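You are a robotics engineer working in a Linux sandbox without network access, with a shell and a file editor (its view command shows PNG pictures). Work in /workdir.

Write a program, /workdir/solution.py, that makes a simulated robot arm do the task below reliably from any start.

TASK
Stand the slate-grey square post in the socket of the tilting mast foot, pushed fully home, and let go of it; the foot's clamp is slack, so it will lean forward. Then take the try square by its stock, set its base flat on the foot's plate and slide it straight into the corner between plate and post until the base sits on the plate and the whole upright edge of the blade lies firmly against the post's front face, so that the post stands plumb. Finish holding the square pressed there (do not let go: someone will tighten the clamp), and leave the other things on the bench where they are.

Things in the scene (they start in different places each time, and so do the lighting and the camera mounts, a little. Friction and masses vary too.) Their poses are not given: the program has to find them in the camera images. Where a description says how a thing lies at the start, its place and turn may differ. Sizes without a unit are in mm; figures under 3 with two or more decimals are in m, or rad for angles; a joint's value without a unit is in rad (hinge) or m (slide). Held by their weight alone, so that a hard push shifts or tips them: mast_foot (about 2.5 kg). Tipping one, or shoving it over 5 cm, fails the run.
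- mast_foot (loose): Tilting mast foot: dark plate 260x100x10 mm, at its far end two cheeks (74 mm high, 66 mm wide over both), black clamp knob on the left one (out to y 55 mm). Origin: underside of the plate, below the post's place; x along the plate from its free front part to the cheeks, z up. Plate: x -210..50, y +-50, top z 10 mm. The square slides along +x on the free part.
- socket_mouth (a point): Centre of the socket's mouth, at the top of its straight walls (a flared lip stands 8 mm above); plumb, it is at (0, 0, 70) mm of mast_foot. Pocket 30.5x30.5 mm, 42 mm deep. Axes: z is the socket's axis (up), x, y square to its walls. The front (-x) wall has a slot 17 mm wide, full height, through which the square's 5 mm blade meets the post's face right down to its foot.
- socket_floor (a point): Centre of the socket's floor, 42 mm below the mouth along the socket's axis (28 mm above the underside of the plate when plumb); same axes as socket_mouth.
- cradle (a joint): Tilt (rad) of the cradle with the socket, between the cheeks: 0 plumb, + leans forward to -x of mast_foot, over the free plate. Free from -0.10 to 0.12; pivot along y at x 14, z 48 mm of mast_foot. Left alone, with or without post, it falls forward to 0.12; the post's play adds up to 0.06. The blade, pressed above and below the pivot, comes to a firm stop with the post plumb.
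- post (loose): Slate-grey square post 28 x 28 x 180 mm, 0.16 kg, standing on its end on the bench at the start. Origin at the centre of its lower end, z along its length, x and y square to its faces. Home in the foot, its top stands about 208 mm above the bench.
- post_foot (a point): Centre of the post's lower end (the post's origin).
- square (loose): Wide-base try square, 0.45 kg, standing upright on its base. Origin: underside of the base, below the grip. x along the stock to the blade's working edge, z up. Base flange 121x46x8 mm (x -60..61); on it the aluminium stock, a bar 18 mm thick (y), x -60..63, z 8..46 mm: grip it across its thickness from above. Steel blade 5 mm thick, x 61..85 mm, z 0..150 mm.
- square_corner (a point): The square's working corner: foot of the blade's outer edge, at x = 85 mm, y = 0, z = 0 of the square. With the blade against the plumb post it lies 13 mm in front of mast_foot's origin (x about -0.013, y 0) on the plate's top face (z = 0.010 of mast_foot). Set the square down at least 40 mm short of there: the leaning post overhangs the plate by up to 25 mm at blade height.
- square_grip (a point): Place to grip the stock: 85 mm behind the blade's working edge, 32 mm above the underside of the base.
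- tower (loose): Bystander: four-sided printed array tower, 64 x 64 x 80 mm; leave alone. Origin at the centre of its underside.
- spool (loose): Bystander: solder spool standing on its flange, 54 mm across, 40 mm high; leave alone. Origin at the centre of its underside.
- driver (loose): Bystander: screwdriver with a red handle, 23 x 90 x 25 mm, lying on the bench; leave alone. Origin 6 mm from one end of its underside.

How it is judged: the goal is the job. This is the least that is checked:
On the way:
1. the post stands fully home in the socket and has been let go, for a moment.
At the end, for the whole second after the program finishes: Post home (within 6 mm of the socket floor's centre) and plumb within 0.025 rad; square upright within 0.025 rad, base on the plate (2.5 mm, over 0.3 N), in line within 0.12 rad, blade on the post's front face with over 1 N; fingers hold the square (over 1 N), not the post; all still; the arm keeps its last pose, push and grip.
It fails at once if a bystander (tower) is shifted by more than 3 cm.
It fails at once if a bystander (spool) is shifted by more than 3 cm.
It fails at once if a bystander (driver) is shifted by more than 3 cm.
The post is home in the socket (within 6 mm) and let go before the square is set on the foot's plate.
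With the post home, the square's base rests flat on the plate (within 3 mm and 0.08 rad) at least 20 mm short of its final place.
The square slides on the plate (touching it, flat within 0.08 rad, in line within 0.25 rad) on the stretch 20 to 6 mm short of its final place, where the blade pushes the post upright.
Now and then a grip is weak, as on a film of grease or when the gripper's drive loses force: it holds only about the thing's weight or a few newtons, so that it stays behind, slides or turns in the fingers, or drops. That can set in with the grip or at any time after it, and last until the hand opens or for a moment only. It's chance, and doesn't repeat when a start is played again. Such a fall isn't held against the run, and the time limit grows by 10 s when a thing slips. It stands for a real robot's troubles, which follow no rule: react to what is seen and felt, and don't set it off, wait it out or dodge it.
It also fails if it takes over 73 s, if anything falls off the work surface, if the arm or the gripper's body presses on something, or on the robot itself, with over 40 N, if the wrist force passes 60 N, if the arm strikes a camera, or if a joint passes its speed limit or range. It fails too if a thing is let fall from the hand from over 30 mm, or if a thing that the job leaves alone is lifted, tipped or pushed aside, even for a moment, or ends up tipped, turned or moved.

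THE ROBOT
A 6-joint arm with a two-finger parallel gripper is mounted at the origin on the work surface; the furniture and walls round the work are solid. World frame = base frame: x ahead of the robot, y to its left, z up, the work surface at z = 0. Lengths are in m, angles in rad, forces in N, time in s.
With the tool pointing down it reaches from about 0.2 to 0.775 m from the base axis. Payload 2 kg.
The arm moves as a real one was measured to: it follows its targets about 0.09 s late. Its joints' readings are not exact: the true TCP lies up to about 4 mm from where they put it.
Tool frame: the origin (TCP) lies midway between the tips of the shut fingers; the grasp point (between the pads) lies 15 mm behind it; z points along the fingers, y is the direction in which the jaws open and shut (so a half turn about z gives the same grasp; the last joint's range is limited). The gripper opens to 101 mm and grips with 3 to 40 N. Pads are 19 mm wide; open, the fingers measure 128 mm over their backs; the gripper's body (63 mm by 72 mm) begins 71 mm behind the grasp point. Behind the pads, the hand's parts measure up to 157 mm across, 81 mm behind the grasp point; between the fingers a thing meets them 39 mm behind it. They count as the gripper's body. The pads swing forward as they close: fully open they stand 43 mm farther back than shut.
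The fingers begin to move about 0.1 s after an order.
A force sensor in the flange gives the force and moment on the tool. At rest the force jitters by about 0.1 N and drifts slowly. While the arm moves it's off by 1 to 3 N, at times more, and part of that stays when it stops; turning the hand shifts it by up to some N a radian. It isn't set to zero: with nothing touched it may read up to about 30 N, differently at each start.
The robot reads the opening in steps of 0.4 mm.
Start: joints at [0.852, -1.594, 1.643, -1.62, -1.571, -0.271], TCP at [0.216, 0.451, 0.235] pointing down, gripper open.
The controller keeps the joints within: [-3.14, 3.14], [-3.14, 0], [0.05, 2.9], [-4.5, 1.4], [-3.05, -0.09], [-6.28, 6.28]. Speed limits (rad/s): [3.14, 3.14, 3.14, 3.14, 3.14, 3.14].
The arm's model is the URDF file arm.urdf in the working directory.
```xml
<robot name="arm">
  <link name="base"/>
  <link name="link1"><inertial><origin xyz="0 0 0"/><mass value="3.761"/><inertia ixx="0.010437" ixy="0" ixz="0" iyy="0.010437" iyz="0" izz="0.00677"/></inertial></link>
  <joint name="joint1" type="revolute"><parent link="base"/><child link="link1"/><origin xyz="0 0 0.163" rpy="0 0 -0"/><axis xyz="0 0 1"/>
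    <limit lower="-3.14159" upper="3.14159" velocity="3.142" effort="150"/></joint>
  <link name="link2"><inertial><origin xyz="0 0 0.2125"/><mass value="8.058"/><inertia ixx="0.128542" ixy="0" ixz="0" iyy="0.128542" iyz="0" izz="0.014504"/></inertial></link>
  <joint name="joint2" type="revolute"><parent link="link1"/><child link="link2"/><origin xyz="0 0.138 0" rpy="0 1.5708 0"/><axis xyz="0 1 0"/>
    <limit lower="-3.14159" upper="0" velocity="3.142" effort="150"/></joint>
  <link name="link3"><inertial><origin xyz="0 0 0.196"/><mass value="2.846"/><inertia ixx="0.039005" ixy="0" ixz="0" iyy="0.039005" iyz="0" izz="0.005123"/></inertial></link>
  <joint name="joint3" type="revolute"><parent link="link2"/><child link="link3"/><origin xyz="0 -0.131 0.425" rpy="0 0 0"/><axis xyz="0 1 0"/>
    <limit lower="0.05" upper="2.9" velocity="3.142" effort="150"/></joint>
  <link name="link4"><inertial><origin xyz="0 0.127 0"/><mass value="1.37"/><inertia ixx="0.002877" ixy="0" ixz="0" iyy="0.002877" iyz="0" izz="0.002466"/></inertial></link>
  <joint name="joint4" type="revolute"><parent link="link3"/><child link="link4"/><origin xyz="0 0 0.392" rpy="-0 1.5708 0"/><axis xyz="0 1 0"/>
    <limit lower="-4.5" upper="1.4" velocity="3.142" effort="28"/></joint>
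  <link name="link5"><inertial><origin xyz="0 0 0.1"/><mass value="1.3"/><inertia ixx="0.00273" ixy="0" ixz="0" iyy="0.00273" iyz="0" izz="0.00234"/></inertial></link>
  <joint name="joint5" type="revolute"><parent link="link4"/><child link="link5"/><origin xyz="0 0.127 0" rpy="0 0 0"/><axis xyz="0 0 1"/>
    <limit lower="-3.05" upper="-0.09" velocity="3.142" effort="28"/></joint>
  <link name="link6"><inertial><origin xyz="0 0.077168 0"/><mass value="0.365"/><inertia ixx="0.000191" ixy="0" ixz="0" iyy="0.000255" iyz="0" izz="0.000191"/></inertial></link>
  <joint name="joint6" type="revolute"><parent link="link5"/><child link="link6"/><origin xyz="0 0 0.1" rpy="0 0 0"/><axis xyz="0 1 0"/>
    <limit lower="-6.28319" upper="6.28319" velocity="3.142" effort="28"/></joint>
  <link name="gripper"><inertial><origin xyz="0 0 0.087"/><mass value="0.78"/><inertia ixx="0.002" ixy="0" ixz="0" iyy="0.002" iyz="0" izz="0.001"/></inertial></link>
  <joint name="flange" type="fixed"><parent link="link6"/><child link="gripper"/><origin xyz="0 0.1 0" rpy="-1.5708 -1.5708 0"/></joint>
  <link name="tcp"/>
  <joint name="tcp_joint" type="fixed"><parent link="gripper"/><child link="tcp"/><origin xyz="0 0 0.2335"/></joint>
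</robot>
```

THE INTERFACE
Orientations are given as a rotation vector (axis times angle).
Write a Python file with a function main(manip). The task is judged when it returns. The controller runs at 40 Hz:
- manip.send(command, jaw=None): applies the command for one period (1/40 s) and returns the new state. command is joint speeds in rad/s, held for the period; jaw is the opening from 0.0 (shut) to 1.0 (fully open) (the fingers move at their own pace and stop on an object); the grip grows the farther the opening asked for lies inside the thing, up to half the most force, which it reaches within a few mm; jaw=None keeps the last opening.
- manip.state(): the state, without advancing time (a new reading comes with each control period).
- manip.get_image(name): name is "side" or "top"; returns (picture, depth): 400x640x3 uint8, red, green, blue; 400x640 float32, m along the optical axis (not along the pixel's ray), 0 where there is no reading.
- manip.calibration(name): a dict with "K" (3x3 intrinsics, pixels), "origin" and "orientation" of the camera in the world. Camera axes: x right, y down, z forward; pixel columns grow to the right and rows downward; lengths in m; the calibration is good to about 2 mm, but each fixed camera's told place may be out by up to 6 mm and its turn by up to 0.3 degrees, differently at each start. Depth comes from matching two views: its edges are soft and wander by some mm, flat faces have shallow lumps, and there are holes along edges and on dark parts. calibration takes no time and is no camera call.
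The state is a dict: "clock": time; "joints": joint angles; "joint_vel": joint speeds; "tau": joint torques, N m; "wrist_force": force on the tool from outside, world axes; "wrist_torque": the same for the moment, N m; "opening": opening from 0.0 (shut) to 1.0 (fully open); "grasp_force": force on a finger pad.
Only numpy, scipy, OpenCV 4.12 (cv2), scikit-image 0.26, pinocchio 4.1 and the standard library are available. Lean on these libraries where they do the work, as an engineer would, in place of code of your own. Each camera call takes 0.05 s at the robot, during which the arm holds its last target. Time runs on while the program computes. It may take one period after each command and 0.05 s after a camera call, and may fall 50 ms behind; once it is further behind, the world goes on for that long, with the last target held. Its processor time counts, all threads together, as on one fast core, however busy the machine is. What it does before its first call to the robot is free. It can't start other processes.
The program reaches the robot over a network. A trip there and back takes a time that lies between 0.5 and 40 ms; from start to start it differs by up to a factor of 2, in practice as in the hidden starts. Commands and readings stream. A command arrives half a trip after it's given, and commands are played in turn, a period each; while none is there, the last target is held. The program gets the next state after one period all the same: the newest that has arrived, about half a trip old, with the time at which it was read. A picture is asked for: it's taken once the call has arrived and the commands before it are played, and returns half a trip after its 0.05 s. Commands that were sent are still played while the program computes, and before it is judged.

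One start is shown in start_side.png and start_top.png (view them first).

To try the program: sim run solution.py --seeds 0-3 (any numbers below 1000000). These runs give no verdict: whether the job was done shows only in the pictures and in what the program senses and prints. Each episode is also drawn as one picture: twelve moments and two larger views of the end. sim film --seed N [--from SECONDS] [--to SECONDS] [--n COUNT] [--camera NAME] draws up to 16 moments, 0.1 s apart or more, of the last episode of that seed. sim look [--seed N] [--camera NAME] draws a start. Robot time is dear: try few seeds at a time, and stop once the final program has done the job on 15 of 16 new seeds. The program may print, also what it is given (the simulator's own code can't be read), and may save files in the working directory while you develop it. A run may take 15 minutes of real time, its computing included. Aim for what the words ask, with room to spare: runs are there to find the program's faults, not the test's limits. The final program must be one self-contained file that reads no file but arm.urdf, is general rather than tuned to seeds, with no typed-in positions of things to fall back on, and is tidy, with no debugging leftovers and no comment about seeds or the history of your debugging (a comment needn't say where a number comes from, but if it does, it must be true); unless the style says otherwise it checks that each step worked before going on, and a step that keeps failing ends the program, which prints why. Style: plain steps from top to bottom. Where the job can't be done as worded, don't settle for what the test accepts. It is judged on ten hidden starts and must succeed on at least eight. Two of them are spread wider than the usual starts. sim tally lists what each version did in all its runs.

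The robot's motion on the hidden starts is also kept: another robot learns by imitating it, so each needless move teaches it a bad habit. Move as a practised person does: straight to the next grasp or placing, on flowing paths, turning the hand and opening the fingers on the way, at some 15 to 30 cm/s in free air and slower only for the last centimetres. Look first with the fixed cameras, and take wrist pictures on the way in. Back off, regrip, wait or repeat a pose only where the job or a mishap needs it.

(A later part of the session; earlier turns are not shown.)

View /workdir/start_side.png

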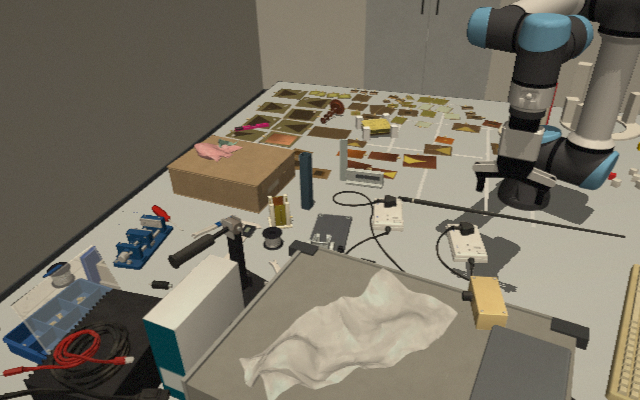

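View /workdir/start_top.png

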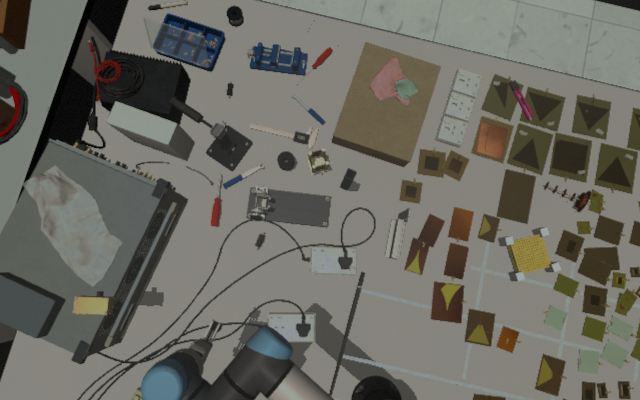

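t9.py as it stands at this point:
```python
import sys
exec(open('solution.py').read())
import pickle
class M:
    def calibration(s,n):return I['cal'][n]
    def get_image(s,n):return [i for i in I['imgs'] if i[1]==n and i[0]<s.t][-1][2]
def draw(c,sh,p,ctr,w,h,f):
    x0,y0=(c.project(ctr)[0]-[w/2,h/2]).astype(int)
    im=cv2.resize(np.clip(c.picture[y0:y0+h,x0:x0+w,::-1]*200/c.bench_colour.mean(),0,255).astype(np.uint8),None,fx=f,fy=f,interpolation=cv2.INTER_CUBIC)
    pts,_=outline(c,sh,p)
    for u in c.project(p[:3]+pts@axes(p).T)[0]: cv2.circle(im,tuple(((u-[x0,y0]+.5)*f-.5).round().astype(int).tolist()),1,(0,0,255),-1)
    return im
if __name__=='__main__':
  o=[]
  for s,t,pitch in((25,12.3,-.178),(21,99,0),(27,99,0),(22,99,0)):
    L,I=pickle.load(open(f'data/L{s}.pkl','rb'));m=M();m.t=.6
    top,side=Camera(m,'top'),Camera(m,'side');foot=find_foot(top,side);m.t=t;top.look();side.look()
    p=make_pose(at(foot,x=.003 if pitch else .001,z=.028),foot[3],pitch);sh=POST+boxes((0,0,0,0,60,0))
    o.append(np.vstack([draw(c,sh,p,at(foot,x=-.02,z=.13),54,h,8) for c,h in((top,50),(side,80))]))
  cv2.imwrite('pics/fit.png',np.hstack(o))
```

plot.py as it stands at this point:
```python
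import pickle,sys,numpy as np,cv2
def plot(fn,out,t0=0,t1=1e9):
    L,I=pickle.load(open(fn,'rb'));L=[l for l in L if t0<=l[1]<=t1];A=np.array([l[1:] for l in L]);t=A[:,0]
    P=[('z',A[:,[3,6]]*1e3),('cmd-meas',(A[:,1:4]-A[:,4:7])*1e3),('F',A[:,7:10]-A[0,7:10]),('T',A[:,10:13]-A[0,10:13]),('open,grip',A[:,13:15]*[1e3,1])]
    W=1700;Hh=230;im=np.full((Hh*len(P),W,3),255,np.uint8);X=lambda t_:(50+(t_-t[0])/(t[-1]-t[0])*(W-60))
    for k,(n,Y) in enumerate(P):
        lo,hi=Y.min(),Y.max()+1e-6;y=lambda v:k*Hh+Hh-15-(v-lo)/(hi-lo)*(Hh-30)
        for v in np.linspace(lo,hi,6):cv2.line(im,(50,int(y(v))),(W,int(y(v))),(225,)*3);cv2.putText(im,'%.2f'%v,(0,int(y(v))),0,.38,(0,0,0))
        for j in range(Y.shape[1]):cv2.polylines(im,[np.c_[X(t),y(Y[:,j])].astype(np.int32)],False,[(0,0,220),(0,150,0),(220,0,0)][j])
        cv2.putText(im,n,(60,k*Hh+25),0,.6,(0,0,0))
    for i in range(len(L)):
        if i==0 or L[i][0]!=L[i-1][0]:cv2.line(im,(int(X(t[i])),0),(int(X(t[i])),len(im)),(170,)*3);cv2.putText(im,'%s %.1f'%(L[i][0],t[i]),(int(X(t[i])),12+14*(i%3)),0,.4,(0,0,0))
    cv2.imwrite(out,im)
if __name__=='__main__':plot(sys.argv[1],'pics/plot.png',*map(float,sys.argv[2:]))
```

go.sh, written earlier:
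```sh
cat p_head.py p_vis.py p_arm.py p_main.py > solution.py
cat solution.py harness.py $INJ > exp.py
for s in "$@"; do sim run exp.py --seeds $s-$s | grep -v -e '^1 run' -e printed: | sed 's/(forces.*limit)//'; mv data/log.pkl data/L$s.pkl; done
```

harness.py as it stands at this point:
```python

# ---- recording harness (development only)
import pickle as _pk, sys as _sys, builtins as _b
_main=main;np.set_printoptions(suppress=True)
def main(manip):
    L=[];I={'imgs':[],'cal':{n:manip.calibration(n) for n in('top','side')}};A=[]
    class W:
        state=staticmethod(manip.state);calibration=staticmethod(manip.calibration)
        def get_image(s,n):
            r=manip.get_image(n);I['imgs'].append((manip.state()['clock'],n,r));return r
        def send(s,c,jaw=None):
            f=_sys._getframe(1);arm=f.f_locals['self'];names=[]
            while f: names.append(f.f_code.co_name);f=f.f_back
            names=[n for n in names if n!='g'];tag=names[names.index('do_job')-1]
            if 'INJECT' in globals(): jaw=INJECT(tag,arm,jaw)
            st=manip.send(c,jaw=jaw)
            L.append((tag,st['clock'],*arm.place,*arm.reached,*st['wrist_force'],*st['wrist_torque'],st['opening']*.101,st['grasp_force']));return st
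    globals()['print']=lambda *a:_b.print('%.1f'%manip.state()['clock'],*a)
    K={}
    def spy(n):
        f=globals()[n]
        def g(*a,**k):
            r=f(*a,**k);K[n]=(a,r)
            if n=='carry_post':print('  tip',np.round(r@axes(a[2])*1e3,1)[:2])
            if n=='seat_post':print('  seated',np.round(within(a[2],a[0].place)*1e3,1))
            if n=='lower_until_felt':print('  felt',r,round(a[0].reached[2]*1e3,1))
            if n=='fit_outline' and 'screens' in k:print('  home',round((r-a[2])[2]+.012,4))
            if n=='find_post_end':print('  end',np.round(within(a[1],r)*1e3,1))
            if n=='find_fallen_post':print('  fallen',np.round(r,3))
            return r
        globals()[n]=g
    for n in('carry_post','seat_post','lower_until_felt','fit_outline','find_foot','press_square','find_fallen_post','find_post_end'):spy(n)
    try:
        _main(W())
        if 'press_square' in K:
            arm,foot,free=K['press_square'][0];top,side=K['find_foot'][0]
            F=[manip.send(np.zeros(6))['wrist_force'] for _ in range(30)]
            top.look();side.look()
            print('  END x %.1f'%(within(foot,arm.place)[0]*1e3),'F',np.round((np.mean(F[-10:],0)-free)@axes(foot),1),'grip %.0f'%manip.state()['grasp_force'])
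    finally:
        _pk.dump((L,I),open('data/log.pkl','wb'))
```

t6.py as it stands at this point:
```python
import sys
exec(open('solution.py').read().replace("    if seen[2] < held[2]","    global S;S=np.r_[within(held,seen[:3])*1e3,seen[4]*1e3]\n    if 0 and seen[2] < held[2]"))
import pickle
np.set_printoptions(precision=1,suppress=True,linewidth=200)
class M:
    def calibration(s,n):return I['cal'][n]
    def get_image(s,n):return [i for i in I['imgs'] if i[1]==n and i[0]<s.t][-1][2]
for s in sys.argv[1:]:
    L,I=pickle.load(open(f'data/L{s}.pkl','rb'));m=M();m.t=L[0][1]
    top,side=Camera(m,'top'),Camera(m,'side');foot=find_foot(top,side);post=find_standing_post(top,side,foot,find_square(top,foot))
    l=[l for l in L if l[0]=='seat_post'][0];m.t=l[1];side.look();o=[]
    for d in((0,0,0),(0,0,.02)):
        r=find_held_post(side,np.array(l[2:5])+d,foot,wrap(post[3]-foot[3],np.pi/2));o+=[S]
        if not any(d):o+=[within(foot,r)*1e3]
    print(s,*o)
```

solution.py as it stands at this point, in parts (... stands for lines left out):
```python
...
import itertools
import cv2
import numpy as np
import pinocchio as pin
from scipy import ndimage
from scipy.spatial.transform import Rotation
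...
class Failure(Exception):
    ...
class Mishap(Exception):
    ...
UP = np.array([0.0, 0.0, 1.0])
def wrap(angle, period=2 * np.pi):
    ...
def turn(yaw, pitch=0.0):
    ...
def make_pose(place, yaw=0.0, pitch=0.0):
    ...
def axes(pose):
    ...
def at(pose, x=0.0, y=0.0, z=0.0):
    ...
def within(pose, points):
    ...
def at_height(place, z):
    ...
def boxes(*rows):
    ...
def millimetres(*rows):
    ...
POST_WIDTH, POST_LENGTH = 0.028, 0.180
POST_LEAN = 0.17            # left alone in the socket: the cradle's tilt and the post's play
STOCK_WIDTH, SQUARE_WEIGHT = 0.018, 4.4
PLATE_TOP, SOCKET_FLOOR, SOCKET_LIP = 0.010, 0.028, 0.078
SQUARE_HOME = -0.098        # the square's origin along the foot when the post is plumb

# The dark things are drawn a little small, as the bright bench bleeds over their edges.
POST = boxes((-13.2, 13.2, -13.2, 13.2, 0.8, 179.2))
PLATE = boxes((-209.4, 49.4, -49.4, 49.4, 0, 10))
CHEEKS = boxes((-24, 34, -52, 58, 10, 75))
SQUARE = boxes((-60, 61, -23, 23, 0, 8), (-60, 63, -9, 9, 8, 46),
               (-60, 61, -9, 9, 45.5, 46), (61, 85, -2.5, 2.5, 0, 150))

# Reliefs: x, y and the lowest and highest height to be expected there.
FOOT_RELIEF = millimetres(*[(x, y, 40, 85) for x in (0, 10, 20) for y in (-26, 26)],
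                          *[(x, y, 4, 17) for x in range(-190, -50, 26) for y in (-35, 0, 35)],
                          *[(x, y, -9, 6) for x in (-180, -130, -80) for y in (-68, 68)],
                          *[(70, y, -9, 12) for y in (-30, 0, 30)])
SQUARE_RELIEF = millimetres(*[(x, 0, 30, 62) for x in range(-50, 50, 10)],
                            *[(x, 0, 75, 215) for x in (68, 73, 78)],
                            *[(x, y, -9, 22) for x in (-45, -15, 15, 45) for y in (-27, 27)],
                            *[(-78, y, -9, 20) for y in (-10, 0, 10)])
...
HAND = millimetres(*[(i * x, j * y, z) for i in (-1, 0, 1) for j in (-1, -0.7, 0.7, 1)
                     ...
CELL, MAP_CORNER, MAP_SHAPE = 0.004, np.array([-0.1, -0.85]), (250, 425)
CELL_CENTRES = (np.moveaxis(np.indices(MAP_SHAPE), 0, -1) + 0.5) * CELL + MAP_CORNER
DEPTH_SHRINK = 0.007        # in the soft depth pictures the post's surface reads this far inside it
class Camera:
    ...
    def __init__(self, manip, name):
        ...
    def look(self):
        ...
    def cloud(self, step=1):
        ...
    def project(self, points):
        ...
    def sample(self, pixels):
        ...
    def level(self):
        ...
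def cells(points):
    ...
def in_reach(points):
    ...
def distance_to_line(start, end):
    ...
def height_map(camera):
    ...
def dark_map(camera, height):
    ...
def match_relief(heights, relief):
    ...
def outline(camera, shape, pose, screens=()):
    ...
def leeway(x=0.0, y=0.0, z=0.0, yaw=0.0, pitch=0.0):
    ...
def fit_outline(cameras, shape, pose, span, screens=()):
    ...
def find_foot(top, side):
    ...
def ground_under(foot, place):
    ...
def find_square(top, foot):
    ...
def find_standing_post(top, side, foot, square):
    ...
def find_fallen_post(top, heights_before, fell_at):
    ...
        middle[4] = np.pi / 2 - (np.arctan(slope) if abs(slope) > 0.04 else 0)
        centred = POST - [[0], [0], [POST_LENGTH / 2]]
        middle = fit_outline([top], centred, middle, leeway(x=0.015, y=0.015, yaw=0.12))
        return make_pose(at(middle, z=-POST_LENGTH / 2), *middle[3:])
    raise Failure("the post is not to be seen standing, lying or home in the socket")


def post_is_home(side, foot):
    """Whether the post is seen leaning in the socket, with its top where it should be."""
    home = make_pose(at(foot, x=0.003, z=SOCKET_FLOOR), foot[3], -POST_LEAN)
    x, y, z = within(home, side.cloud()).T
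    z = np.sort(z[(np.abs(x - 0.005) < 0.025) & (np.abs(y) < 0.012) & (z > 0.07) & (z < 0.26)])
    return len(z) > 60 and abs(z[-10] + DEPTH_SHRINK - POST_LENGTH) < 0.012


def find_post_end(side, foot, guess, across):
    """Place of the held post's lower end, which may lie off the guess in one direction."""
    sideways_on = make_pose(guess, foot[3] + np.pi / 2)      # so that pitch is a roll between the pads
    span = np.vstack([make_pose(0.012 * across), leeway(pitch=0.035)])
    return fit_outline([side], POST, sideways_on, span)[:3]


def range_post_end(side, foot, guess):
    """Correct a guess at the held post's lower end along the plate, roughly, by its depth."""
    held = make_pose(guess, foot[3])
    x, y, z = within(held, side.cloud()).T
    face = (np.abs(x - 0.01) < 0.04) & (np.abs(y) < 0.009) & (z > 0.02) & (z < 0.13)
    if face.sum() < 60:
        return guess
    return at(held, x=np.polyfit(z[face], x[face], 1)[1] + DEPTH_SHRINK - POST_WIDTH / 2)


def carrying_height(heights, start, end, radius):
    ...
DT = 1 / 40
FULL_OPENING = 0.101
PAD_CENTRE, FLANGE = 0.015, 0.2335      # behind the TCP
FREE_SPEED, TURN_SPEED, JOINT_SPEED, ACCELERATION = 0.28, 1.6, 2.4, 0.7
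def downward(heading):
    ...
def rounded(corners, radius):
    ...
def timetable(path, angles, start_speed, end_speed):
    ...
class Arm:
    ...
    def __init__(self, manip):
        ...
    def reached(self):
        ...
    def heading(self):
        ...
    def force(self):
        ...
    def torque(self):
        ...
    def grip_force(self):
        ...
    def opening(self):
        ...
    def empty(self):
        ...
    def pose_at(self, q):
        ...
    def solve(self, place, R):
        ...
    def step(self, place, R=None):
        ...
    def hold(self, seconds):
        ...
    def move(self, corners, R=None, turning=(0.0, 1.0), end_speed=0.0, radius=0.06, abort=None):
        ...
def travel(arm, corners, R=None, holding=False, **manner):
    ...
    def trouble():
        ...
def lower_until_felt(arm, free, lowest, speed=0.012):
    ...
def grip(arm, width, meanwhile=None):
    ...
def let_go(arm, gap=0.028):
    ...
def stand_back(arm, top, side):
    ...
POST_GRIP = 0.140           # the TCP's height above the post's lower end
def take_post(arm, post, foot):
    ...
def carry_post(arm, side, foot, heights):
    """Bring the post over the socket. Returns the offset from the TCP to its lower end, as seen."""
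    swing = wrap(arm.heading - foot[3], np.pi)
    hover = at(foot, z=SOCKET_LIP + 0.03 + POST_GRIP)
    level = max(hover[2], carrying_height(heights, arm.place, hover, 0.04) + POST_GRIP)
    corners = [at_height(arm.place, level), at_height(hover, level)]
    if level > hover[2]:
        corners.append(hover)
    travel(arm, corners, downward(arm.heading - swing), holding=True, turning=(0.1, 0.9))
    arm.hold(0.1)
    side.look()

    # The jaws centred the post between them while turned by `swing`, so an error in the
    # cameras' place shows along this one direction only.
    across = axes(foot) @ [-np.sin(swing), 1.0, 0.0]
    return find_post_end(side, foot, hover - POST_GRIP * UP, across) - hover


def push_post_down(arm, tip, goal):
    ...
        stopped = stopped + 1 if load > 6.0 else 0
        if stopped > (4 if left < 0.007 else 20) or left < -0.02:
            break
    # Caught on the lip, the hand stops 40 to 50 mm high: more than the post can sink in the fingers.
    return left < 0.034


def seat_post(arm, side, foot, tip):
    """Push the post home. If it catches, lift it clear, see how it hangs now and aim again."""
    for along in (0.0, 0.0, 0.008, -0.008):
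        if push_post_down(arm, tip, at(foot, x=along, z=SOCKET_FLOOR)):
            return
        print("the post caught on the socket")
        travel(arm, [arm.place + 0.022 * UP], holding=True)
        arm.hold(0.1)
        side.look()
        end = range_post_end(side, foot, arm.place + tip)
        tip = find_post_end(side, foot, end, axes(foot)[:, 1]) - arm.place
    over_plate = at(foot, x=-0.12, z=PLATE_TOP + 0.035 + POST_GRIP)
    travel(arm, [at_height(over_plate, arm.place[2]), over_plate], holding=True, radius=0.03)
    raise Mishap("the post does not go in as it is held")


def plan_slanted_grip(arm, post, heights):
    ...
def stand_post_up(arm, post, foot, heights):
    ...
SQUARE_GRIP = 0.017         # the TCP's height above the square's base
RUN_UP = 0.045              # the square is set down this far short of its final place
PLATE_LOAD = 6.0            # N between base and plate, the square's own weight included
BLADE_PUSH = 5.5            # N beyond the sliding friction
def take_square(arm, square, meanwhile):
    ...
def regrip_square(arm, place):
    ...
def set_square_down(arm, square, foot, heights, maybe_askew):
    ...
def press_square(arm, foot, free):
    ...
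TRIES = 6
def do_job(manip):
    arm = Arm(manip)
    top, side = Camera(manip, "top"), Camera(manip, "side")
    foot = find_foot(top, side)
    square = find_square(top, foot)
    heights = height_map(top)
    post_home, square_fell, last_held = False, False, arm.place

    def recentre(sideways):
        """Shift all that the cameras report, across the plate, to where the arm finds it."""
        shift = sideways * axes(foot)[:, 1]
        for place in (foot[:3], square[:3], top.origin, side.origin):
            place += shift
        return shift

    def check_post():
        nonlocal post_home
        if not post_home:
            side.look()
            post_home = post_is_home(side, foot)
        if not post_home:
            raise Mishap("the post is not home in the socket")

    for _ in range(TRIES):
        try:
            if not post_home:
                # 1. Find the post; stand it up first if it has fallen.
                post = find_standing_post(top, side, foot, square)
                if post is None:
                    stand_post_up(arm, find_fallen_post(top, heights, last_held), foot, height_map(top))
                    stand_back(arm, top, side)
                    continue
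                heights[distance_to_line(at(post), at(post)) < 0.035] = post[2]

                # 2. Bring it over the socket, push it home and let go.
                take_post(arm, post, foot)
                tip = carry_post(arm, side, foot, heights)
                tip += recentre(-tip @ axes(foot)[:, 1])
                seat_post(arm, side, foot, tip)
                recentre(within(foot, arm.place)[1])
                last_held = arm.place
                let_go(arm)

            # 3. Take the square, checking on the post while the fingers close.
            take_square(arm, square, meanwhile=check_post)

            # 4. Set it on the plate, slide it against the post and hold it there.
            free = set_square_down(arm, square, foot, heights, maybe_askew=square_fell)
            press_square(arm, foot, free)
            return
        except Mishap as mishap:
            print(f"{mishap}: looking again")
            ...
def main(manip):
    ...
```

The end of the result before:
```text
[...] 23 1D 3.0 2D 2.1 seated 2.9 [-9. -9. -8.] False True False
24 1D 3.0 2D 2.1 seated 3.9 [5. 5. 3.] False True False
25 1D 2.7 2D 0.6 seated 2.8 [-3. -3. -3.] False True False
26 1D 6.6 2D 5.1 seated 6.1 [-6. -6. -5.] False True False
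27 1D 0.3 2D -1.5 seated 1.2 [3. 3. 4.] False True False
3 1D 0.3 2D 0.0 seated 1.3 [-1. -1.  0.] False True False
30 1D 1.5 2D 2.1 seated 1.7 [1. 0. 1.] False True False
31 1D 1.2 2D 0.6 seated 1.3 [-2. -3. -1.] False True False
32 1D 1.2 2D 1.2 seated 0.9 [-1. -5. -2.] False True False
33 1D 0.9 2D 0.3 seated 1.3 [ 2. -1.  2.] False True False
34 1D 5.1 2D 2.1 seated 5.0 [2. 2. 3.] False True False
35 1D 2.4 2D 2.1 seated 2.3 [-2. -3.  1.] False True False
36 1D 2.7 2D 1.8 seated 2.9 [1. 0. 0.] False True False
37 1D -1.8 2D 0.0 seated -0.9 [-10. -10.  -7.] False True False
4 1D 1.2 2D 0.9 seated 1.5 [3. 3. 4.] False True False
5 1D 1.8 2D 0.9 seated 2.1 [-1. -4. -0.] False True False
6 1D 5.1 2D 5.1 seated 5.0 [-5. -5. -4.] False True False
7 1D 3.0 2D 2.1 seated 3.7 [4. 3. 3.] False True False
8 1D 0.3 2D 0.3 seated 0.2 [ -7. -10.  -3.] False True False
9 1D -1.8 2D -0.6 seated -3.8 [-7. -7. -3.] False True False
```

```bash
cd /workdir; cat > t16.py <<'E'
from t9 import *
import t9,glob
o=[];D=[]
for fn in sorted(glob.glob('data/L*.pkl')):
    s=int(fn[6:-4])
    if s<20:continue
    L,t9.I=pickle.load(open(fn,'rb'));m=M();m.t=.6
    top,side=Camera(m,'top'),Camera(m,'side');foot=find_foot(top,side)
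    S=[l for l in L if l[0]=='seat_post'];m.t=S[0][1];side.look()
    g=at(foot,z=.108);a=axes(foot)[:,1]
    p=fit_outline([side],POST,make_pose(g,foot[3]+np.pi/2),np.vstack([make_pose(.012*a),leeway(pitch=.035)]))
    e=within(foot,at(p,z=.155))[1]*1e3;st=-within(foot,np.array(S[-1][2:5]))[1]*1e3;D+=[e-st]
    print(s,'pads %.1f seated %.1f'%(e,st),end='; ')
    if s in(112,115,34,101,103,26):
        m.t=99;top.look();o.append(draw(top,SQUARE[3:],make_pose(at(foot,x=-.098,z=.01),foot[3]),at(foot,x=-.02,z=.1),44,44,12))
print(np.round(D,1))
cv2.imwrite('pics/fit.png',np.vstack([np.hstack(o[:3]),np.hstack(o[3:])]))
E
python t16.py
```

View /workdir/pics/fit.png

```text
100 pads 1.3 seated 0.9; 101 pads 4.0 seated 3.2; 102 pads -1.2 seated 0.1; 103 pads 2.9 seated 3.3; 104 pads 4.0 seated 4.2; 105 pads 0.5 seated 0.3; 106 pads 4.4 seated 3.0; 107 pads 2.2 seated 3.3; 108 pads -0.5 seated -1.1; 109 pads 2.9 seated 4.3; 110 pads 4.1 seated 3.6; 111 pads 0.7 seated 0.5; 112 pads 5.5 seated 4.8; 113 pads -2.5 seated -2.8; 114 pads 4.5 seated 3.5; 115 pads 5.8 seated 3.4; 20 pads -1.3 seated -0.6; 21 pads 2.5 seated 2.4; 22 pads 5.3 seated 4.4; 23 pads 3.3 seated 2.9; 24 pads 3.9 seated 3.9; 25 pads 3.6 seated 2.8; 26 pads 7.3 seated 6.1; 27 pads 2.4 seated 1.2; 30 pads 1.2 seated 1.7; 31 pads 1.4 seated 1.3; 32 pads 0.9 seated 0.9; 33 pads 1.5 seated 1.3; 34 pads 7.5 seated 5.0; 35 pads 2.5 seated 2.3; 36 pads 4.2 seated 2.9; 37 pads -3.4 seated -0.9; [ 0.5  0.8 -1.3 -0.4 -0.2  0.2  1.5 -1.   0.6 -1.4  0.5  0.2  0.7  0.3
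  1.   2.4 -0.7  0.1  0.9  0.4 -0.   0.8  1.1  1.3 -0.5  0.1  0.1  0.2
  2.5  0.2  1.4 -2.4]
```

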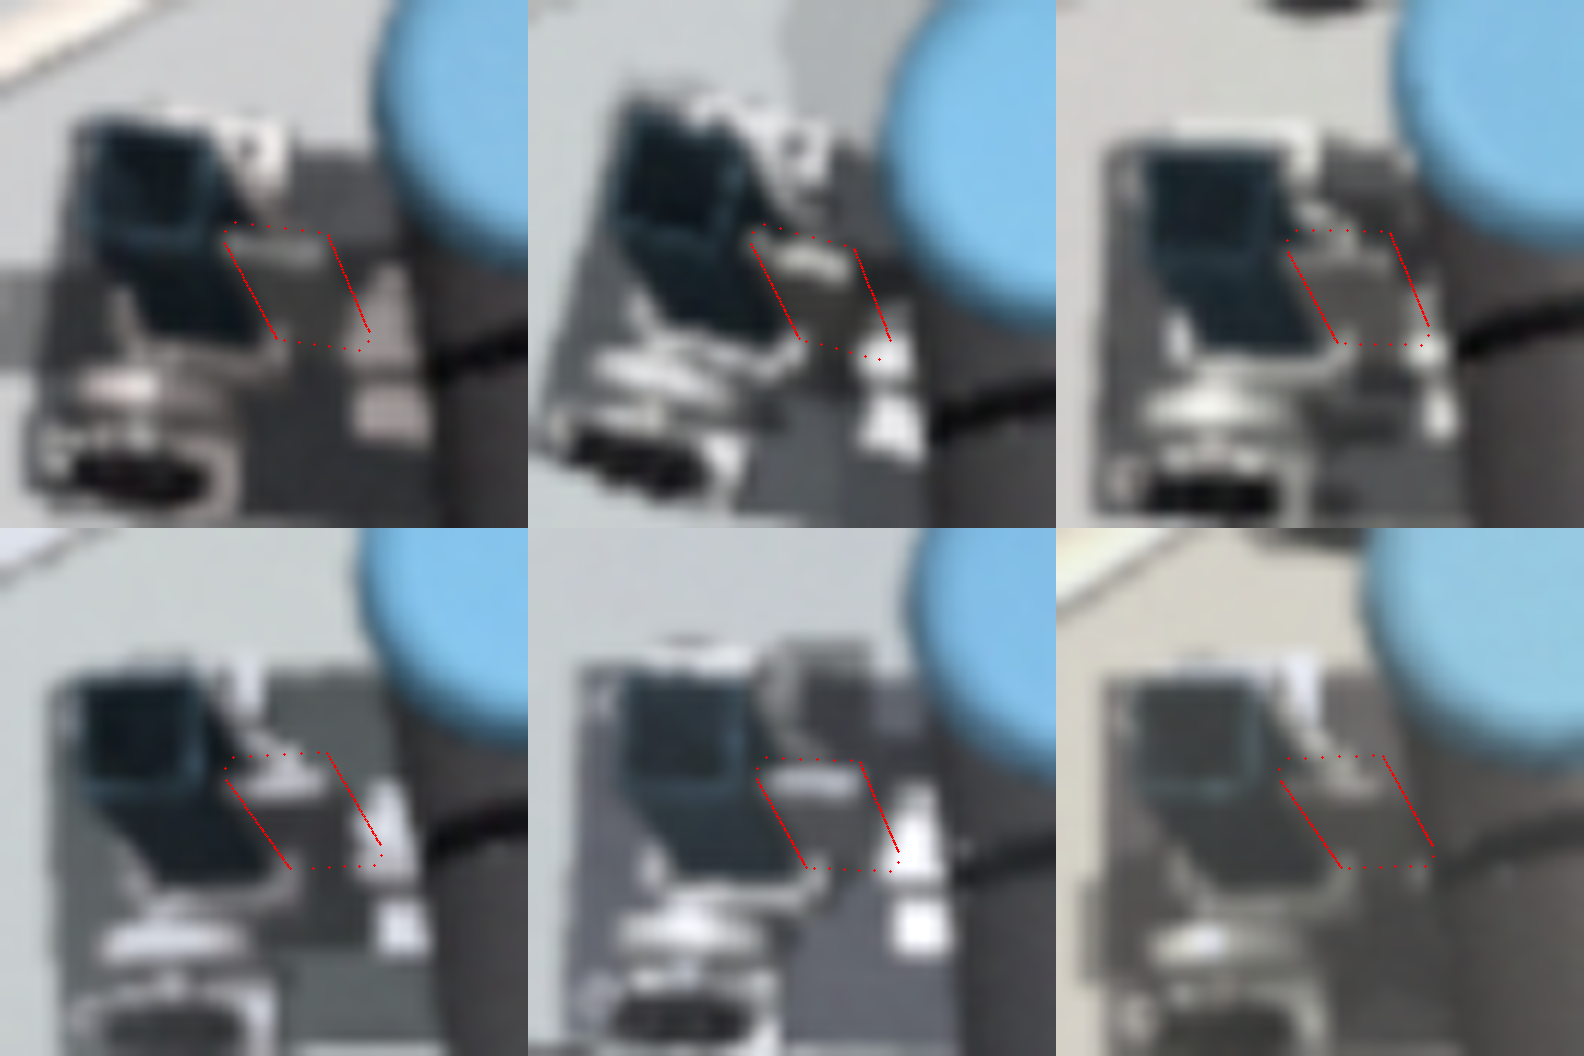

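```bash
cd /workdir; cat > t17.py <<'E'
from t9 import *
import t9,glob
o=[]
for fn in sorted(glob.glob('data/L*.pkl')):
    s=int(fn[6:-4])
    if s<int(sys.argv[1]):continue
    L,t9.I=pickle.load(open(fn,'rb'));m=M();m.t=.6
    if L[-1][0]!='press_square':continue
    top,side=Camera(m,'top'),Camera(m,'side');foot=find_foot(top,side);sq=find_square(top,foot)
    hy=within(foot,np.array(L[-1][2:5]))[1]*1e3
    m.t=99;top.look()
    ys=np.arange(-.008,.0081,.0005);P=np.array([[at(foot,x,y,.16) for x in np.linspace(-.033,-.019,8)] for y in ys])
    b=top.sample(top.project(P)[0]).mean((1,2));print(s,'hand %.1f blade %.1f contrast %.0f swing %.2f'%(hy,ys[b.argmax()]*1e3,np.ptp(b),wrap(foot[3]-sq[3])))
E
python t17.py 20
```

```text
100 hand -0.9 blade -0.5 contrast 55 swing 1.43
101 hand -3.2 blade 3.0 contrast 29 swing 1.93
102 hand -0.1 blade -1.0 contrast 63 swing 1.86
103 hand -3.3 blade 3.0 contrast 60 swing 1.64
104 hand -4.2 blade 2.0 contrast 66 swing 2.12
105 hand -0.3 blade 2.5 contrast 74 swing -1.02
106 hand -3.0 blade 2.5 contrast 50 swing -0.96
107 hand -3.9 blade -1.0 contrast 77 swing -1.76
108 hand 1.1 blade 1.5 contrast 45 swing 1.93
110 hand -3.6 blade -5.0 contrast 30 swing 1.78
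111 hand -0.5 blade 3.5 contrast 58 swing 2.13
112 hand -4.4 blade 3.5 contrast 18 swing -1.32
113 hand 2.8 blade -0.5 contrast 77 swing 1.89
114 hand -3.5 blade 2.0 contrast 65 swing 1.59
115 hand -3.4 blade 4.0 contrast 44 swing 2.18
20 hand 0.6 blade 0.5 contrast 9 swing 1.63
21 hand -2.4 blade -6.0 contrast 30 swing 1.75
22 hand -4.4 blade 1.0 contrast 61 swing 1.93
23 hand -2.9 blade 1.5 contrast 32 swing 1.52
24 hand -3.7 blade 2.5 contrast 58 swing 1.62
25 hand -2.8 blade 5.0 contrast 37 swing 2.22
26 hand -6.1 blade 2.5 contrast 57 swing 1.72
27 hand -1.2 blade 1.5 contrast 34 swing 1.45
30 hand -1.7 blade 0.0 contrast 24 swing 1.49
31 hand -1.3 blade 1.5 contrast 82 swing -1.11
32 hand -0.9 blade 1.5 contrast 70 swing 1.78
33 hand -1.3 blade -8.0 contrast 30 swing 1.93
34 hand -5.0 blade -5.0 contrast 25 swing -1.34
35 hand -2.3 blade 2.0 contrast 42 swing -1.48
36 hand -2.9 blade 2.5 contrast 51 swing 1.93
37 hand 0.9 blade -1.0 contrast 65 swing 2.09
```

```bash
cd /workdir; cat > t18.py <<'E'
from t9 import *
import t9,glob
R=[]
for fn in sorted(glob.glob('data/L*.pkl')):
    s=int(fn[6:-4])
    if s<20 or s in(110,21,33,34,20,24,107,112):continue
    L,t9.I=pickle.load(open(fn,'rb'));m=M();m.t=.6
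    if L[-1][0]!='press_square':continue
    top,side=Camera(m,'top'),Camera(m,'side');foot=find_foot(top,side);sq=find_square(top,foot)
    hy=within(foot,np.array(L[-1][2:5]))[1]*1e3
    S=[l for l in L if l[0]=='seat_post'];m.t=S[0][1];side.look();a=axes(foot)[:,1]
    p=fit_outline([side],POST,make_pose(at(foot,z=.108),foot[3]+np.pi/2),np.vstack([make_pose(.012*a),leeway(pitch=.035)]))
    pads=within(foot,at(p,z=.155))[1]*1e3
    m.t=[l[1] for l in L if l[0]=='set_square_down'][0];side.look()
    home = make_pose(at(foot, x=0.003, z=SOCKET_FLOOR), foot[3], -POST_LEAN)
    py=within(foot,fit_outline([side],POST,home,make_pose(.005*a)[None],boxes((-30,30,-30,30,-10,60)))[:3])[1]*1e3
    m.t=99;top.look()
    ys=np.arange(-.004,.0081,.0005);P=np.array([[at(foot,x,y,.16) for x in np.linspace(-.033,-.019,8)] for y in ys])
    b=ys[top.sample(top.project(P)[0]).mean((1,2)).argmax()]*1e3
    ty=within(foot,fit_outline([top],POST,make_pose(at(foot,x=.001,z=.028),foot[3]),make_pose(.004*a)[None],boxes((-30,30,-30,30,-10,60)))[:3])[1]*1e3
    R+=[(s,hy,pads,py,ty,b,hy+pads-py)]
R=np.array(R);np.set_printoptions(precision=1,suppress=True);print('seed hand pads post_side post_top blade pred');print(R,R.mean(0),R.std(0),np.corrcoef(R[:,1:].T).round(1),sep='\n')
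E
python t18.py
```

```text
seed hand pads post_side post_top blade pred
[[100.   -0.9   1.3  -0.1  -1.4  -0.5   0.6]
 [101.   -3.2   4.   -1.2  -1.5   3.    2.1]
 [102.   -0.1  -1.2   0.1  -0.1  -1.   -1.4]
 [103.   -3.3   2.9  -0.1   0.    3.   -0.3]
 [104.   -4.2   4.   -1.9  -1.3   2.    1.7]
 [105.   -0.3   0.5  -0.1  -1.4   2.5   0.3]
 [106.   -3.    4.4   1.3   0.9   2.5   0.2]
 [108.    1.1  -0.5   0.3  -0.1   1.5   0.3]
 [111.   -0.5   0.7  -0.7  -0.9   3.5   1. ]
 [113.    2.8  -2.5   0.9   0.1  -0.5  -0.6]
 [114.   -3.5   4.5   0.3  -0.5   2.    0.8]
 [115.   -3.4   5.8  -1.2  -1.4   4.    3.6]
 [ 22.   -4.4   5.3   1.   -0.3   1.   -0.1]
 [ 23.   -2.9   3.3   0.    0.1   1.5   0.4]
 [ 25.   -2.8   3.6  -2.1  -0.7   5.    2.9]
 [ 26.   -6.1   7.3   0.5  -0.6   2.5   0.6]
 [ 27.   -1.2   2.4  -0.7  -0.3   1.5   2. ]
 [ 30.   -1.7   1.2   0.   -1.1   0.   -0.5]
 [ 31.   -1.3   1.4   0.3  -0.    1.5  -0.1]
 [ 32.   -0.9   0.9  -0.2   0.6   1.5   0.3]
 [ 35.   -2.3   2.5   0.7   1.6   2.   -0.6]
 [ 36.   -2.9   4.2  -1.1  -1.5   2.5   2.5]
 [ 37.    0.9  -3.4   0.2   0.4  -1.   -2.7]]
[69.8 -1.9  2.3 -0.2 -0.4  1.7  0.6]
[39.   2.   2.6  0.9  0.8  1.5  1.4]
[[ 1.  -0.9  0.2  0.2 -0.5 -0.4]
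 [-0.9  1.  -0.2 -0.3  0.6  0.6]
 [ 0.2 -0.2  1.   0.6 -0.5 -0.7]
 [ 0.2 -0.3  0.6  1.  -0.2 -0.6]
 [-0.5  0.6 -0.5 -0.2  1.   0.7]
 [-0.4  0.6 -0.7 -0.6  0.7  1. ]]
```

```bash
cd /workdir; python - <<'E'
s=open('solution.py').read()
def rep(a,b):
    global s
    assert s.count(a)==1,a
    s=s.replace(a,b)
a=s.index("def post_is_home");b=s.index("def range_post_end")
s=s[:a]+'''def leaning_home(foot):
    """Pose of the post when it is left alone in the socket."""
    return make_pose(at(foot, x=0.003, z=SOCKET_FLOOR), foot[3], -POST_LEAN)


def post_is_home(side, foot):
    """Whether the post is seen leaning in the socket, with its top where it should be."""
    x, y, z = within(leaning_home(foot), side.cloud()).T
    z = np.sort(z[(np.abs(x - 0.005) < 0.025) & (np.abs(y) < 0.012) & (z > 0.07) & (z < 0.26)])
    return len(z) > 60 and abs(z[-10] + DEPTH_SHRINK - POST_LENGTH) < 0.012


def centre_on_post(side, foot):
    """The foot's pose, shifted so that its centre line runs through the post in its socket."""
    home = leaning_home(foot)
    sideways = make_pose(0.002 * axes(foot)[:, 1])
    return foot + fit_outline([side], POST, home, sideways[None], screens=SOCKET) - home


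def find_held_post(side, foot, guess, across):
    """Pose of the held post. Its end may lie off the guess in one direction, and it may have rolled."""
    sideways_on = make_pose(guess, foot[3] + np.pi / 2)      # so that pitch is a roll between the pads
    return fit_outline([side], POST, sideways_on, np.vstack([make_pose(0.012 * across), leeway(pitch=0.035)]))


'''+s[b:]
rep("SQUARE = boxes(","SOCKET = boxes((-30, 30, -30, 30, -10, 60))      # in the frame of the seated post\nSQUARE = boxes(")
rep('''"""Bring the post over the socket. Returns the offset from the TCP to its lower end, as seen."""''','''"""Bring the post over the socket. Returns its pose as seen there."""''')
rep("return find_post_end(side, foot, hover - POST_GRIP * UP, across) - hover","return find_held_post(side, foot, hover - POST_GRIP * UP, across)")
rep("find_post_end(side, foot, end, axes(foot)[:, 1]) - arm.place","find_held_post(side, foot, end, axes(foot)[:, 1])[:3] - arm.place")
rep('''def seat_post(arm, side, foot, tip):
    """Push the post home. If it catches, lift it clear, see how it hangs now and aim again."""
''','''def seat_post(arm, side, foot, held):
    """Push the post home. If it catches, lift it clear, see how it hangs now and aim again."""
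    # A post that has rolled between the pads may yet right itself, so it is first aimed by its middle.
    tip = at(held, z=POST_LENGTH / 2) - POST_LENGTH / 2 * UP - arm.place
''')
a=s.index("    def recentre");b=s.index("    for _ in range(TRIES)")
s=s[:a]+'''    def check_post():
        nonlocal post_home, foot
        if post_home:
            return
        side.look()
        if not post_is_home(side, foot):
            raise Mishap("the post is not home in the socket")
        post_home, foot = True, centre_on_post(side, foot)

'''+s[b:]
a=s.index("                # 2. Bring it over");b=s.index("            # 3. Take the square")
s=s[:a]+'''                # 2. Bring it over the socket.
                take_post(arm, post, foot)
                held = carry_post(arm, side, foot, heights)

                # Between the pads it shows where the hand is: bring the cameras in line with the arm.
                sideways = axes(foot)[:, 1]
                shift = sideways * (sideways @ (arm.place - at(held, z=POST_GRIP + PAD_CENTRE)))
                for place in (held[:3], foot[:3], square[:3], top.origin, side.origin):
                    place += shift

                # 3. Push it home and let go.
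                seat_post(arm, side, foot, held)
                last_held = arm.place
                let_go(arm)

'''+s[b:]
rep("# 3. Take the square","# 4. Take the square");rep("# 4. Set it on","# 5. Set it on")
open('solution.py','w').write(s)
h=open('harness.py').read().replace("            if n=='carry_post':print('  tip',np.round(r@axes(a[2])*1e3,1)[:2])\n","").replace("find_post_end","find_held_post").replace("within(a[1],r)*1e3,1))","within(a[1],r[:3])*1e3,1),round(r[4],3))").replace("print('  home',round((r-a[2])[2]+.012,4))","print('  centre',np.round((r-a[2])[:2]*1e3,1))");open('harness.py','w').write(h)
E
cat > i.py <<'E'
_p=push_post_down;_n=[0]
def push_post_down(arm,tip,goal):
    _n[0]+=1
    return _p(arm,tip,goal+(np.array([.010,.004,0]) if _n[0]==1 else 0))
E
INJ=i.py bash go.sh 40; bash go.sh 109 25; python plot.py data/L40.pkl 6 14
```

```bash
cd /workdir; sed -n '/^# -* the post/,$p' solution.py
```

```text
seed 40: ran (22.8 s, 0.52 s of it while the program computed)
  peaks : {'wrist_N': 10.07, 'joint_speed': 0.64}
    6.3   end [ -2.2   3.6 108. ] 0.012
    7.9 the post caught on the socket
    8.4   end [  3.1 -10.4  98.2] 0.013
    11.2   seated [  4.8   1.7 166.8]
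    14.4   centre [ 0.4 -0.1]
    17.6   felt True 28.1
    20.6 done: holding the square against the plumb post
    21.5   END x -99.1 F [-7.3  0.6  6.1] grip 19
seed 40 drawn, picture: /workdir/pics/film_63_40.png
seed 109: ran (20.38 s, 0.5 s of it while the program computed)
  peaks : {'wrist_N': 7.88, 'joint_speed': 0.65}
    6.1   end [ -0.9   2.1 108. ] 0.003
    9.0   seated [  1.7  -0.8 166.7]
    12.0   centre [ 1.4 -0.1]
    15.2   felt True 27.8
    18.2 done: holding the square against the plumb post
    19.1   END x -97.7 F [-6.8  0.3  6.2] grip 20
seed 109 drawn, picture: /workdir/pics/film_64_109.png
seed 25: ran (25.94 s, 0.73 s of it while the program computed)
  peaks : {'wrist_N': 9.06, 'joint_speed': 0.51}
    6.2   end [  0.1   0.6 108. ] 0.019
    9.1   seated [ -0.1   1.2 166.8]
    12.1   centre [ 1.7 -0.1]
    13.0 the load slipped out: looking again
    20.1   felt True 30.2
    20.1 the square is not held true: gripping it anew
    23.8 done: holding the square against the plumb post
    24.6   END x -103.5 F [-7.4  0.8  6.2] grip 20
seed 25 drawn, picture: /workdir/pics/film_65_25.png
```

```text
# ---------------------------------------------------------------- the post

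POST_GRIP = 0.140           # the TCP's height above the post's lower end


def take_post(arm, post, foot):
    """Grip the standing post near its top, by the faces that will lie towards the cheeks."""
    heading = arm.heading + wrap(foot[3] - arm.heading, np.pi)
    heading += wrap(post[3] - heading, np.pi / 2)
    arm.jaw = 0.065
    travel(arm, [at(post, z=POST_LENGTH + 0.05), at(post, z=POST_GRIP)], downward(heading),
           turning=(0.0, 0.7), radius=0.07)
    grip(arm, POST_WIDTH)


def carry_post(arm, side, foot, heights):
    """Bring the post over the socket. Returns its pose as seen there."""
    swing = wrap(arm.heading - foot[3], np.pi)
    hover = at(foot, z=SOCKET_LIP + 0.03 + POST_GRIP)
    level = max(hover[2], carrying_height(heights, arm.place, hover, 0.04) + POST_GRIP)
    corners = [at_height(arm.place, level), at_height(hover, level)]
    if level > hover[2]:
        corners.append(hover)
    travel(arm, corners, downward(arm.heading - swing), holding=True, turning=(0.1, 0.9))
    arm.hold(0.1)
    side.look()

    # The jaws centred the post between them while turned by `swing`, so an error in the
    # cameras' place shows along this one direction only.
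    across = axes(foot) @ [-np.sin(swing), 1.0, 0.0]
    return find_held_post(side, foot, hover - POST_GRIP * UP, across)


def push_post_down(arm, tip, goal):
    """Lower the post's end to the goal, yielding to the socket's walls. Returns whether it got there."""
    force, torque = arm.hold(3 * DT)
    aim = (goal - tip - arm.place)[:2]
    stopped = 0
    for _ in range(round(8 / DT)):
        load = arm.force[2] - force[2]
        # The moment tells the sideways force on the post's end with less noise than the force does.
        sideways = np.cross(UP, arm.torque - torque)[:2] / (FLANGE - tip[2])
        sideways -= np.clip(sideways, -0.4, 0.4)
        left = arm.place[2] + tip[2] - goal[2]
        speed = np.interp(left, [0.003, 0.014, 0.032, 0.040, 0.054, 0.070],
                          [0.012, 0.040, 0.040, 0.025, 0.025, 0.055])
        if left < 0.062 and np.linalg.norm(aim) > 0.001:
            speed = 0.0
        sink = min(speed, arm.speed + 0.015) * np.clip((8.0 - load) / 6.0, -0.3, 1.0)
        shift = aim * min(0.25, 0.001 / (np.linalg.norm(aim) + 1e-9))
        aim -= shift
        arm.step(arm.place + np.r_[shift + 0.0012 * sideways * DT, -sink * DT])
        if arm.empty:
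            raise Mishap("the post slipped out")
        stopped = stopped + 1 if load > 6.0 else 0
        if stopped > (4 if left < 0.007 else 20) or left < -0.02:
            break
    # Caught on the lip, the hand stops 40 to 50 mm high: more than the post can sink in the fingers.
    return left < 0.034


def seat_post(arm, side, foot, held):
    """Push the post home. If it catches, lift it clear, see how it hangs now and aim again."""
    # A post that has rolled between the pads may yet right itself, so it is first aimed by its middle.
    tip = at(held, z=POST_LENGTH / 2) - POST_LENGTH / 2 * UP - arm.place
    for along in (0.0, 0.0, 0.008, -0.008):
        if push_post_down(arm, tip, at(foot, x=along, z=SOCKET_FLOOR)):
            return
        print("the post caught on the socket")
        travel(arm, [arm.place + 0.022 * UP], holding=True)
        arm.hold(0.1)
        side.look()
        end = range_post_end(side, foot, arm.place + tip)
        tip = find_held_post(side, foot, end, axes(foot)[:, 1])[:3] - arm.place
    over_plate = at(foot, x=-0.12, z=PLATE_TOP + 0.035 + POST_GRIP)
    travel(arm, [at_height(over_plate, arm.place[2]), over_plate], holding=True, radius=0.03)
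    raise Mishap("the post does not go in as it is held")


def plan_slanted_grip(arm, post, heights):
    """A grip on the lying post that clears its neighbours: TCP and tool axes in the post's frame."""
    heights = np.where(distance_to_line(at(post), at(post, z=POST_LENGTH)) > 0.024, heights, np.nan)
    flip = 0.0 if abs(wrap(post[3] - arm.heading)) < np.pi / 2 else np.pi
    plans = []
    for slant, along in itertools.product((0.6, 0.45), (0.11, 0.09, 0.13, 0.07, 0.145)):
        tool = turn(0.0, slant - np.pi / 2) @ downward(flip)
        tcp = np.array([-0.006, 0.0, along]) + PAD_CENTRE * tool[:, 2]
        place, R = at(post, *tcp), axes(post) @ tool
        if all(arm.solve(place + rise * UP, R) is not None for rise in (0.0, 0.18)):
            hand = place + HAND @ R.T
            overlap = np.nan_to_num(heights[cells(hand)] - hand[:, 2]).max()
            plans.append((max(overlap, 0.004), tcp, tool))
    if not plans or min(plan[0] for plan in plans) > 0.015:
        raise Failure("the post has fallen where the hand cannot get at it")
    return min(plans, key=lambda plan: plan[0])[1:]


def stand_post_up(arm, post, foot, heights):
    """Pick up the lying post with the hand aslant, swing it upright and set it on the plate."""
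    tcp, tool = plan_slanted_grip(arm, post, heights)
    place = at(post, *tcp)
    arm.jaw = 0.046
    travel(arm, [place + 0.18 * UP, place], axes(post) @ tool, turning=(0.0, 0.6))
    grip(arm, POST_WIDTH)

    spot = at(foot, x=-0.13, z=PLATE_TOP)
    standing = make_pose(spot, np.arctan2(spot[1], spot[0]) - 0.6)      # keeps the wrist from folding up
    rest = at(standing, *tcp)
    level_hand = downward(standing[3] + (0.0 if tool[1, 1] < 0 else np.pi))
    travel(arm, [place + 0.18 * UP, at_height(spot, 0.25)], level_hand, holding=True, turning=(0.35, 1.0))
    travel(arm, [rest + 0.015 * UP], axes(standing) @ tool, holding=True, turning=(0.0, 0.7))
    if not lower_until_felt(arm, arm.hold(0.2)[0], lowest=rest[2] - 0.02):
        raise Mishap("the post did not meet the plate")
    let_go(arm)


# ---------------------------------------------------------------- the square

SQUARE_GRIP = 0.017         # the TCP's height above the square's base
RUN_UP = 0.045              # the square is set down this far short of its final place
PLATE_LOAD = 6.0            # N between base and plate, the square's own weight included
BLADE_PUSH = 5.5            # N beyond the sliding friction


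def take_square(arm, square, meanwhile):
    """Grip the stock from above."""
    corners = [at(square, z=0.17), at(square, z=SQUARE_GRIP)]
    if arm.place[2] < 0.23:
        corners.insert(0, at_height(arm.place, 0.245))
    arm.jaw = 0.055
    heading = arm.heading + wrap(square[3] - arm.heading, np.pi)
    travel(arm, corners, downward(heading), turning=(0.12, 0.7), radius=0.07)
    grip(arm, STOCK_WIDTH, meanwhile)


def regrip_square(arm, place):
    """Let the square settle on the plate and grip it anew. Returns the force reading without support."""
    print("the square is not held true: gripping it anew")
    let_go(arm)
    arm.move([at_height(place, PLATE_TOP + SQUARE_GRIP)])
    arm.hold(0.1)
    free = arm.hold(0.1)[0] - SQUARE_WEIGHT * UP
    grip(arm, STOCK_WIDTH)
    return free


def set_square_down(arm, square, foot, heights, maybe_askew):
    """Carry the square to the plate and rest it there. Returns the force reading without support."""
    rest = at(foot, x=SQUARE_HOME - RUN_UP, z=PLATE_TOP + SQUARE_GRIP)
    level = PLATE_TOP + 0.025
    if square[2] < PLATE_TOP:
        # Thin things such as cables stand higher than the depth pictures show.
        level = max(0.05, carrying_height(heights, arm.place, rest, 0.09))
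    level += SQUARE_GRIP
    squeeze = arm.grip_force
    travel(arm, [at_height(arm.place, level), at_height(rest, level), rest + 0.008 * UP],
           downward(arm.heading + wrap(foot[3] - square[3])), holding=True,
           turning=(0.08, 0.85), end_speed=0.015, radius=0.04)
    readings = []
    for _ in range(8):
        arm.step(arm.place - 0.015 * DT * UP)
        readings.append(arm.force)
    free = np.mean(readings[3:], axis=0)
    felt = lower_until_felt(arm, free, lowest=rest[2] - 0.004)
    if arm.empty:
        raise Mishap("the square slipped out")
    # A square that has sunk or turned in the fingers meets the plate early, or changes the grip force.
    slipped = arm.reached[2] > rest[2] + 0.0022 or not -5 < arm.grip_force - squeeze < 3
    if slipped or maybe_askew or not felt:
        return regrip_square(arm, rest)
    return free


def press_square(arm, foot, free):
    """Slide the square along the plate to a firm stop against the post, and keep it pressed there."""
    forward = axes(foot)[:, 0]
    level, force = arm.reached[2], arm.force - free
    drags, met_at, speed, firm, regripped = [], None, 0.0, 0, False
    for tick in range(round(10 / DT)):
        force += 0.5 * (arm.force - free - force)
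        short = SQUARE_HOME - within(foot, arm.place)[0]
        if 0.024 < short < 0.039:
            drags.append(-force @ forward)
        push = -force @ forward - (np.clip(np.median(drags), 0, 4) if drags else 1.5)
        wanted = np.interp(short, [0.009, 0.020], [0.012, 0.050]) if tick > 6 else 0.0
        speed = min(wanted * np.clip((BLADE_PUSH - push) / 7.0, -0.3, 1.0), speed + 0.005)
        arm.step(arm.place + DT * (speed * forward + 0.0003 * (force[2] - PLATE_LOAD) * UP))

        if push < 1.5:
            met_at = None
        elif met_at is None and short < 0.018:
            met_at = arm.reached
        creeping = met_at is not None and (arm.reached - met_at) @ forward > 0.004
        if creeping or abs(arm.reached[2] - level) > 0.002:
            if regripped:
                raise Mishap("the square keeps slipping")
            free = regrip_square(arm, arm.place if met_at is None else met_at)
            level, force = arm.reached[2], arm.force - free
            met_at, speed, regripped = None, 0.0, True
        if arm.empty or short < -0.018:
            raise Mishap("the square stayed behind")

        settled = abs(push - BLADE_PUSH) < 1.0 and abs(force[2] - PLATE_LOAD) < 2.0
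        firm = firm + 1 if settled else 0
        if push > 15 or (firm > 16 and short > 0.016):
            raise Mishap("the square stopped short of the post")
        if firm > 16:
            return
    raise Mishap("the square came to no firm stop")


# ---------------------------------------------------------------- the job

TRIES = 6


def do_job(manip):
    arm = Arm(manip)
    top, side = Camera(manip, "top"), Camera(manip, "side")
    foot = find_foot(top, side)
    square = find_square(top, foot)
    heights = height_map(top)
    post_home, square_fell, last_held = False, False, arm.place

    def check_post():
        nonlocal post_home, foot
        if post_home:
            return
        side.look()
        if not post_is_home(side, foot):
            raise Mishap("the post is not home in the socket")
        post_home, foot = True, centre_on_post(side, foot)

    for _ in range(TRIES):
        try:
            if not post_home:
                # 1. Find the post; stand it up first if it has fallen.
                post = find_standing_post(top, side, foot, square)
                if post is None:
                    stand_post_up(arm, find_fallen_post(top, heights, last_held), foot, height_map(top))
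                    stand_back(arm, top, side)
                    continue
                heights[distance_to_line(at(post), at(post)) < 0.035] = post[2]

                # 2. Bring it over the socket.
                take_post(arm, post, foot)
                held = carry_post(arm, side, foot, heights)

                # Between the pads it shows where the hand is: bring the cameras in line with the arm.
                sideways = axes(foot)[:, 1]
                shift = sideways * (sideways @ (arm.place - at(held, z=POST_GRIP + PAD_CENTRE)))
                for place in (held[:3], foot[:3], square[:3], top.origin, side.origin):
                    place += shift

                # 3. Push it home and let go.
                seat_post(arm, side, foot, held)
                last_held = arm.place
                let_go(arm)

            # 4. Take the square, checking on the post while the fingers close.
            take_square(arm, square, meanwhile=check_post)

            # 5. Set it on the plate, slide it against the post and hold it there.
            free = set_square_down(arm, square, foot, heights, maybe_askew=square_fell)
            press_square(arm, foot, free)
            return
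        except Mishap as mishap:
            print(f"{mishap}: looking again")
            if arm.place[2] > POST_GRIP - 0.01:
                last_held = arm.place
            stand_back(arm, top, side)
            foot = fit_outline([top], PLATE, foot, leeway(x=0.012, y=0.012, yaw=0.08), CHEEKS)
            before, square = square, find_square(top, foot)
            square_fell = square[2] < PLATE_TOP and np.linalg.norm(square[:2] - before[:2]) > 0.015
            post_home = post_home or post_is_home(side, foot)
    raise Failure(f"still not done after {TRIES} tries")


def main(manip):
    try:
        do_job(manip)
        print("done: holding the square against the plumb post")
    except Failure as failure:
        print(f"stopped: {failure}")
```

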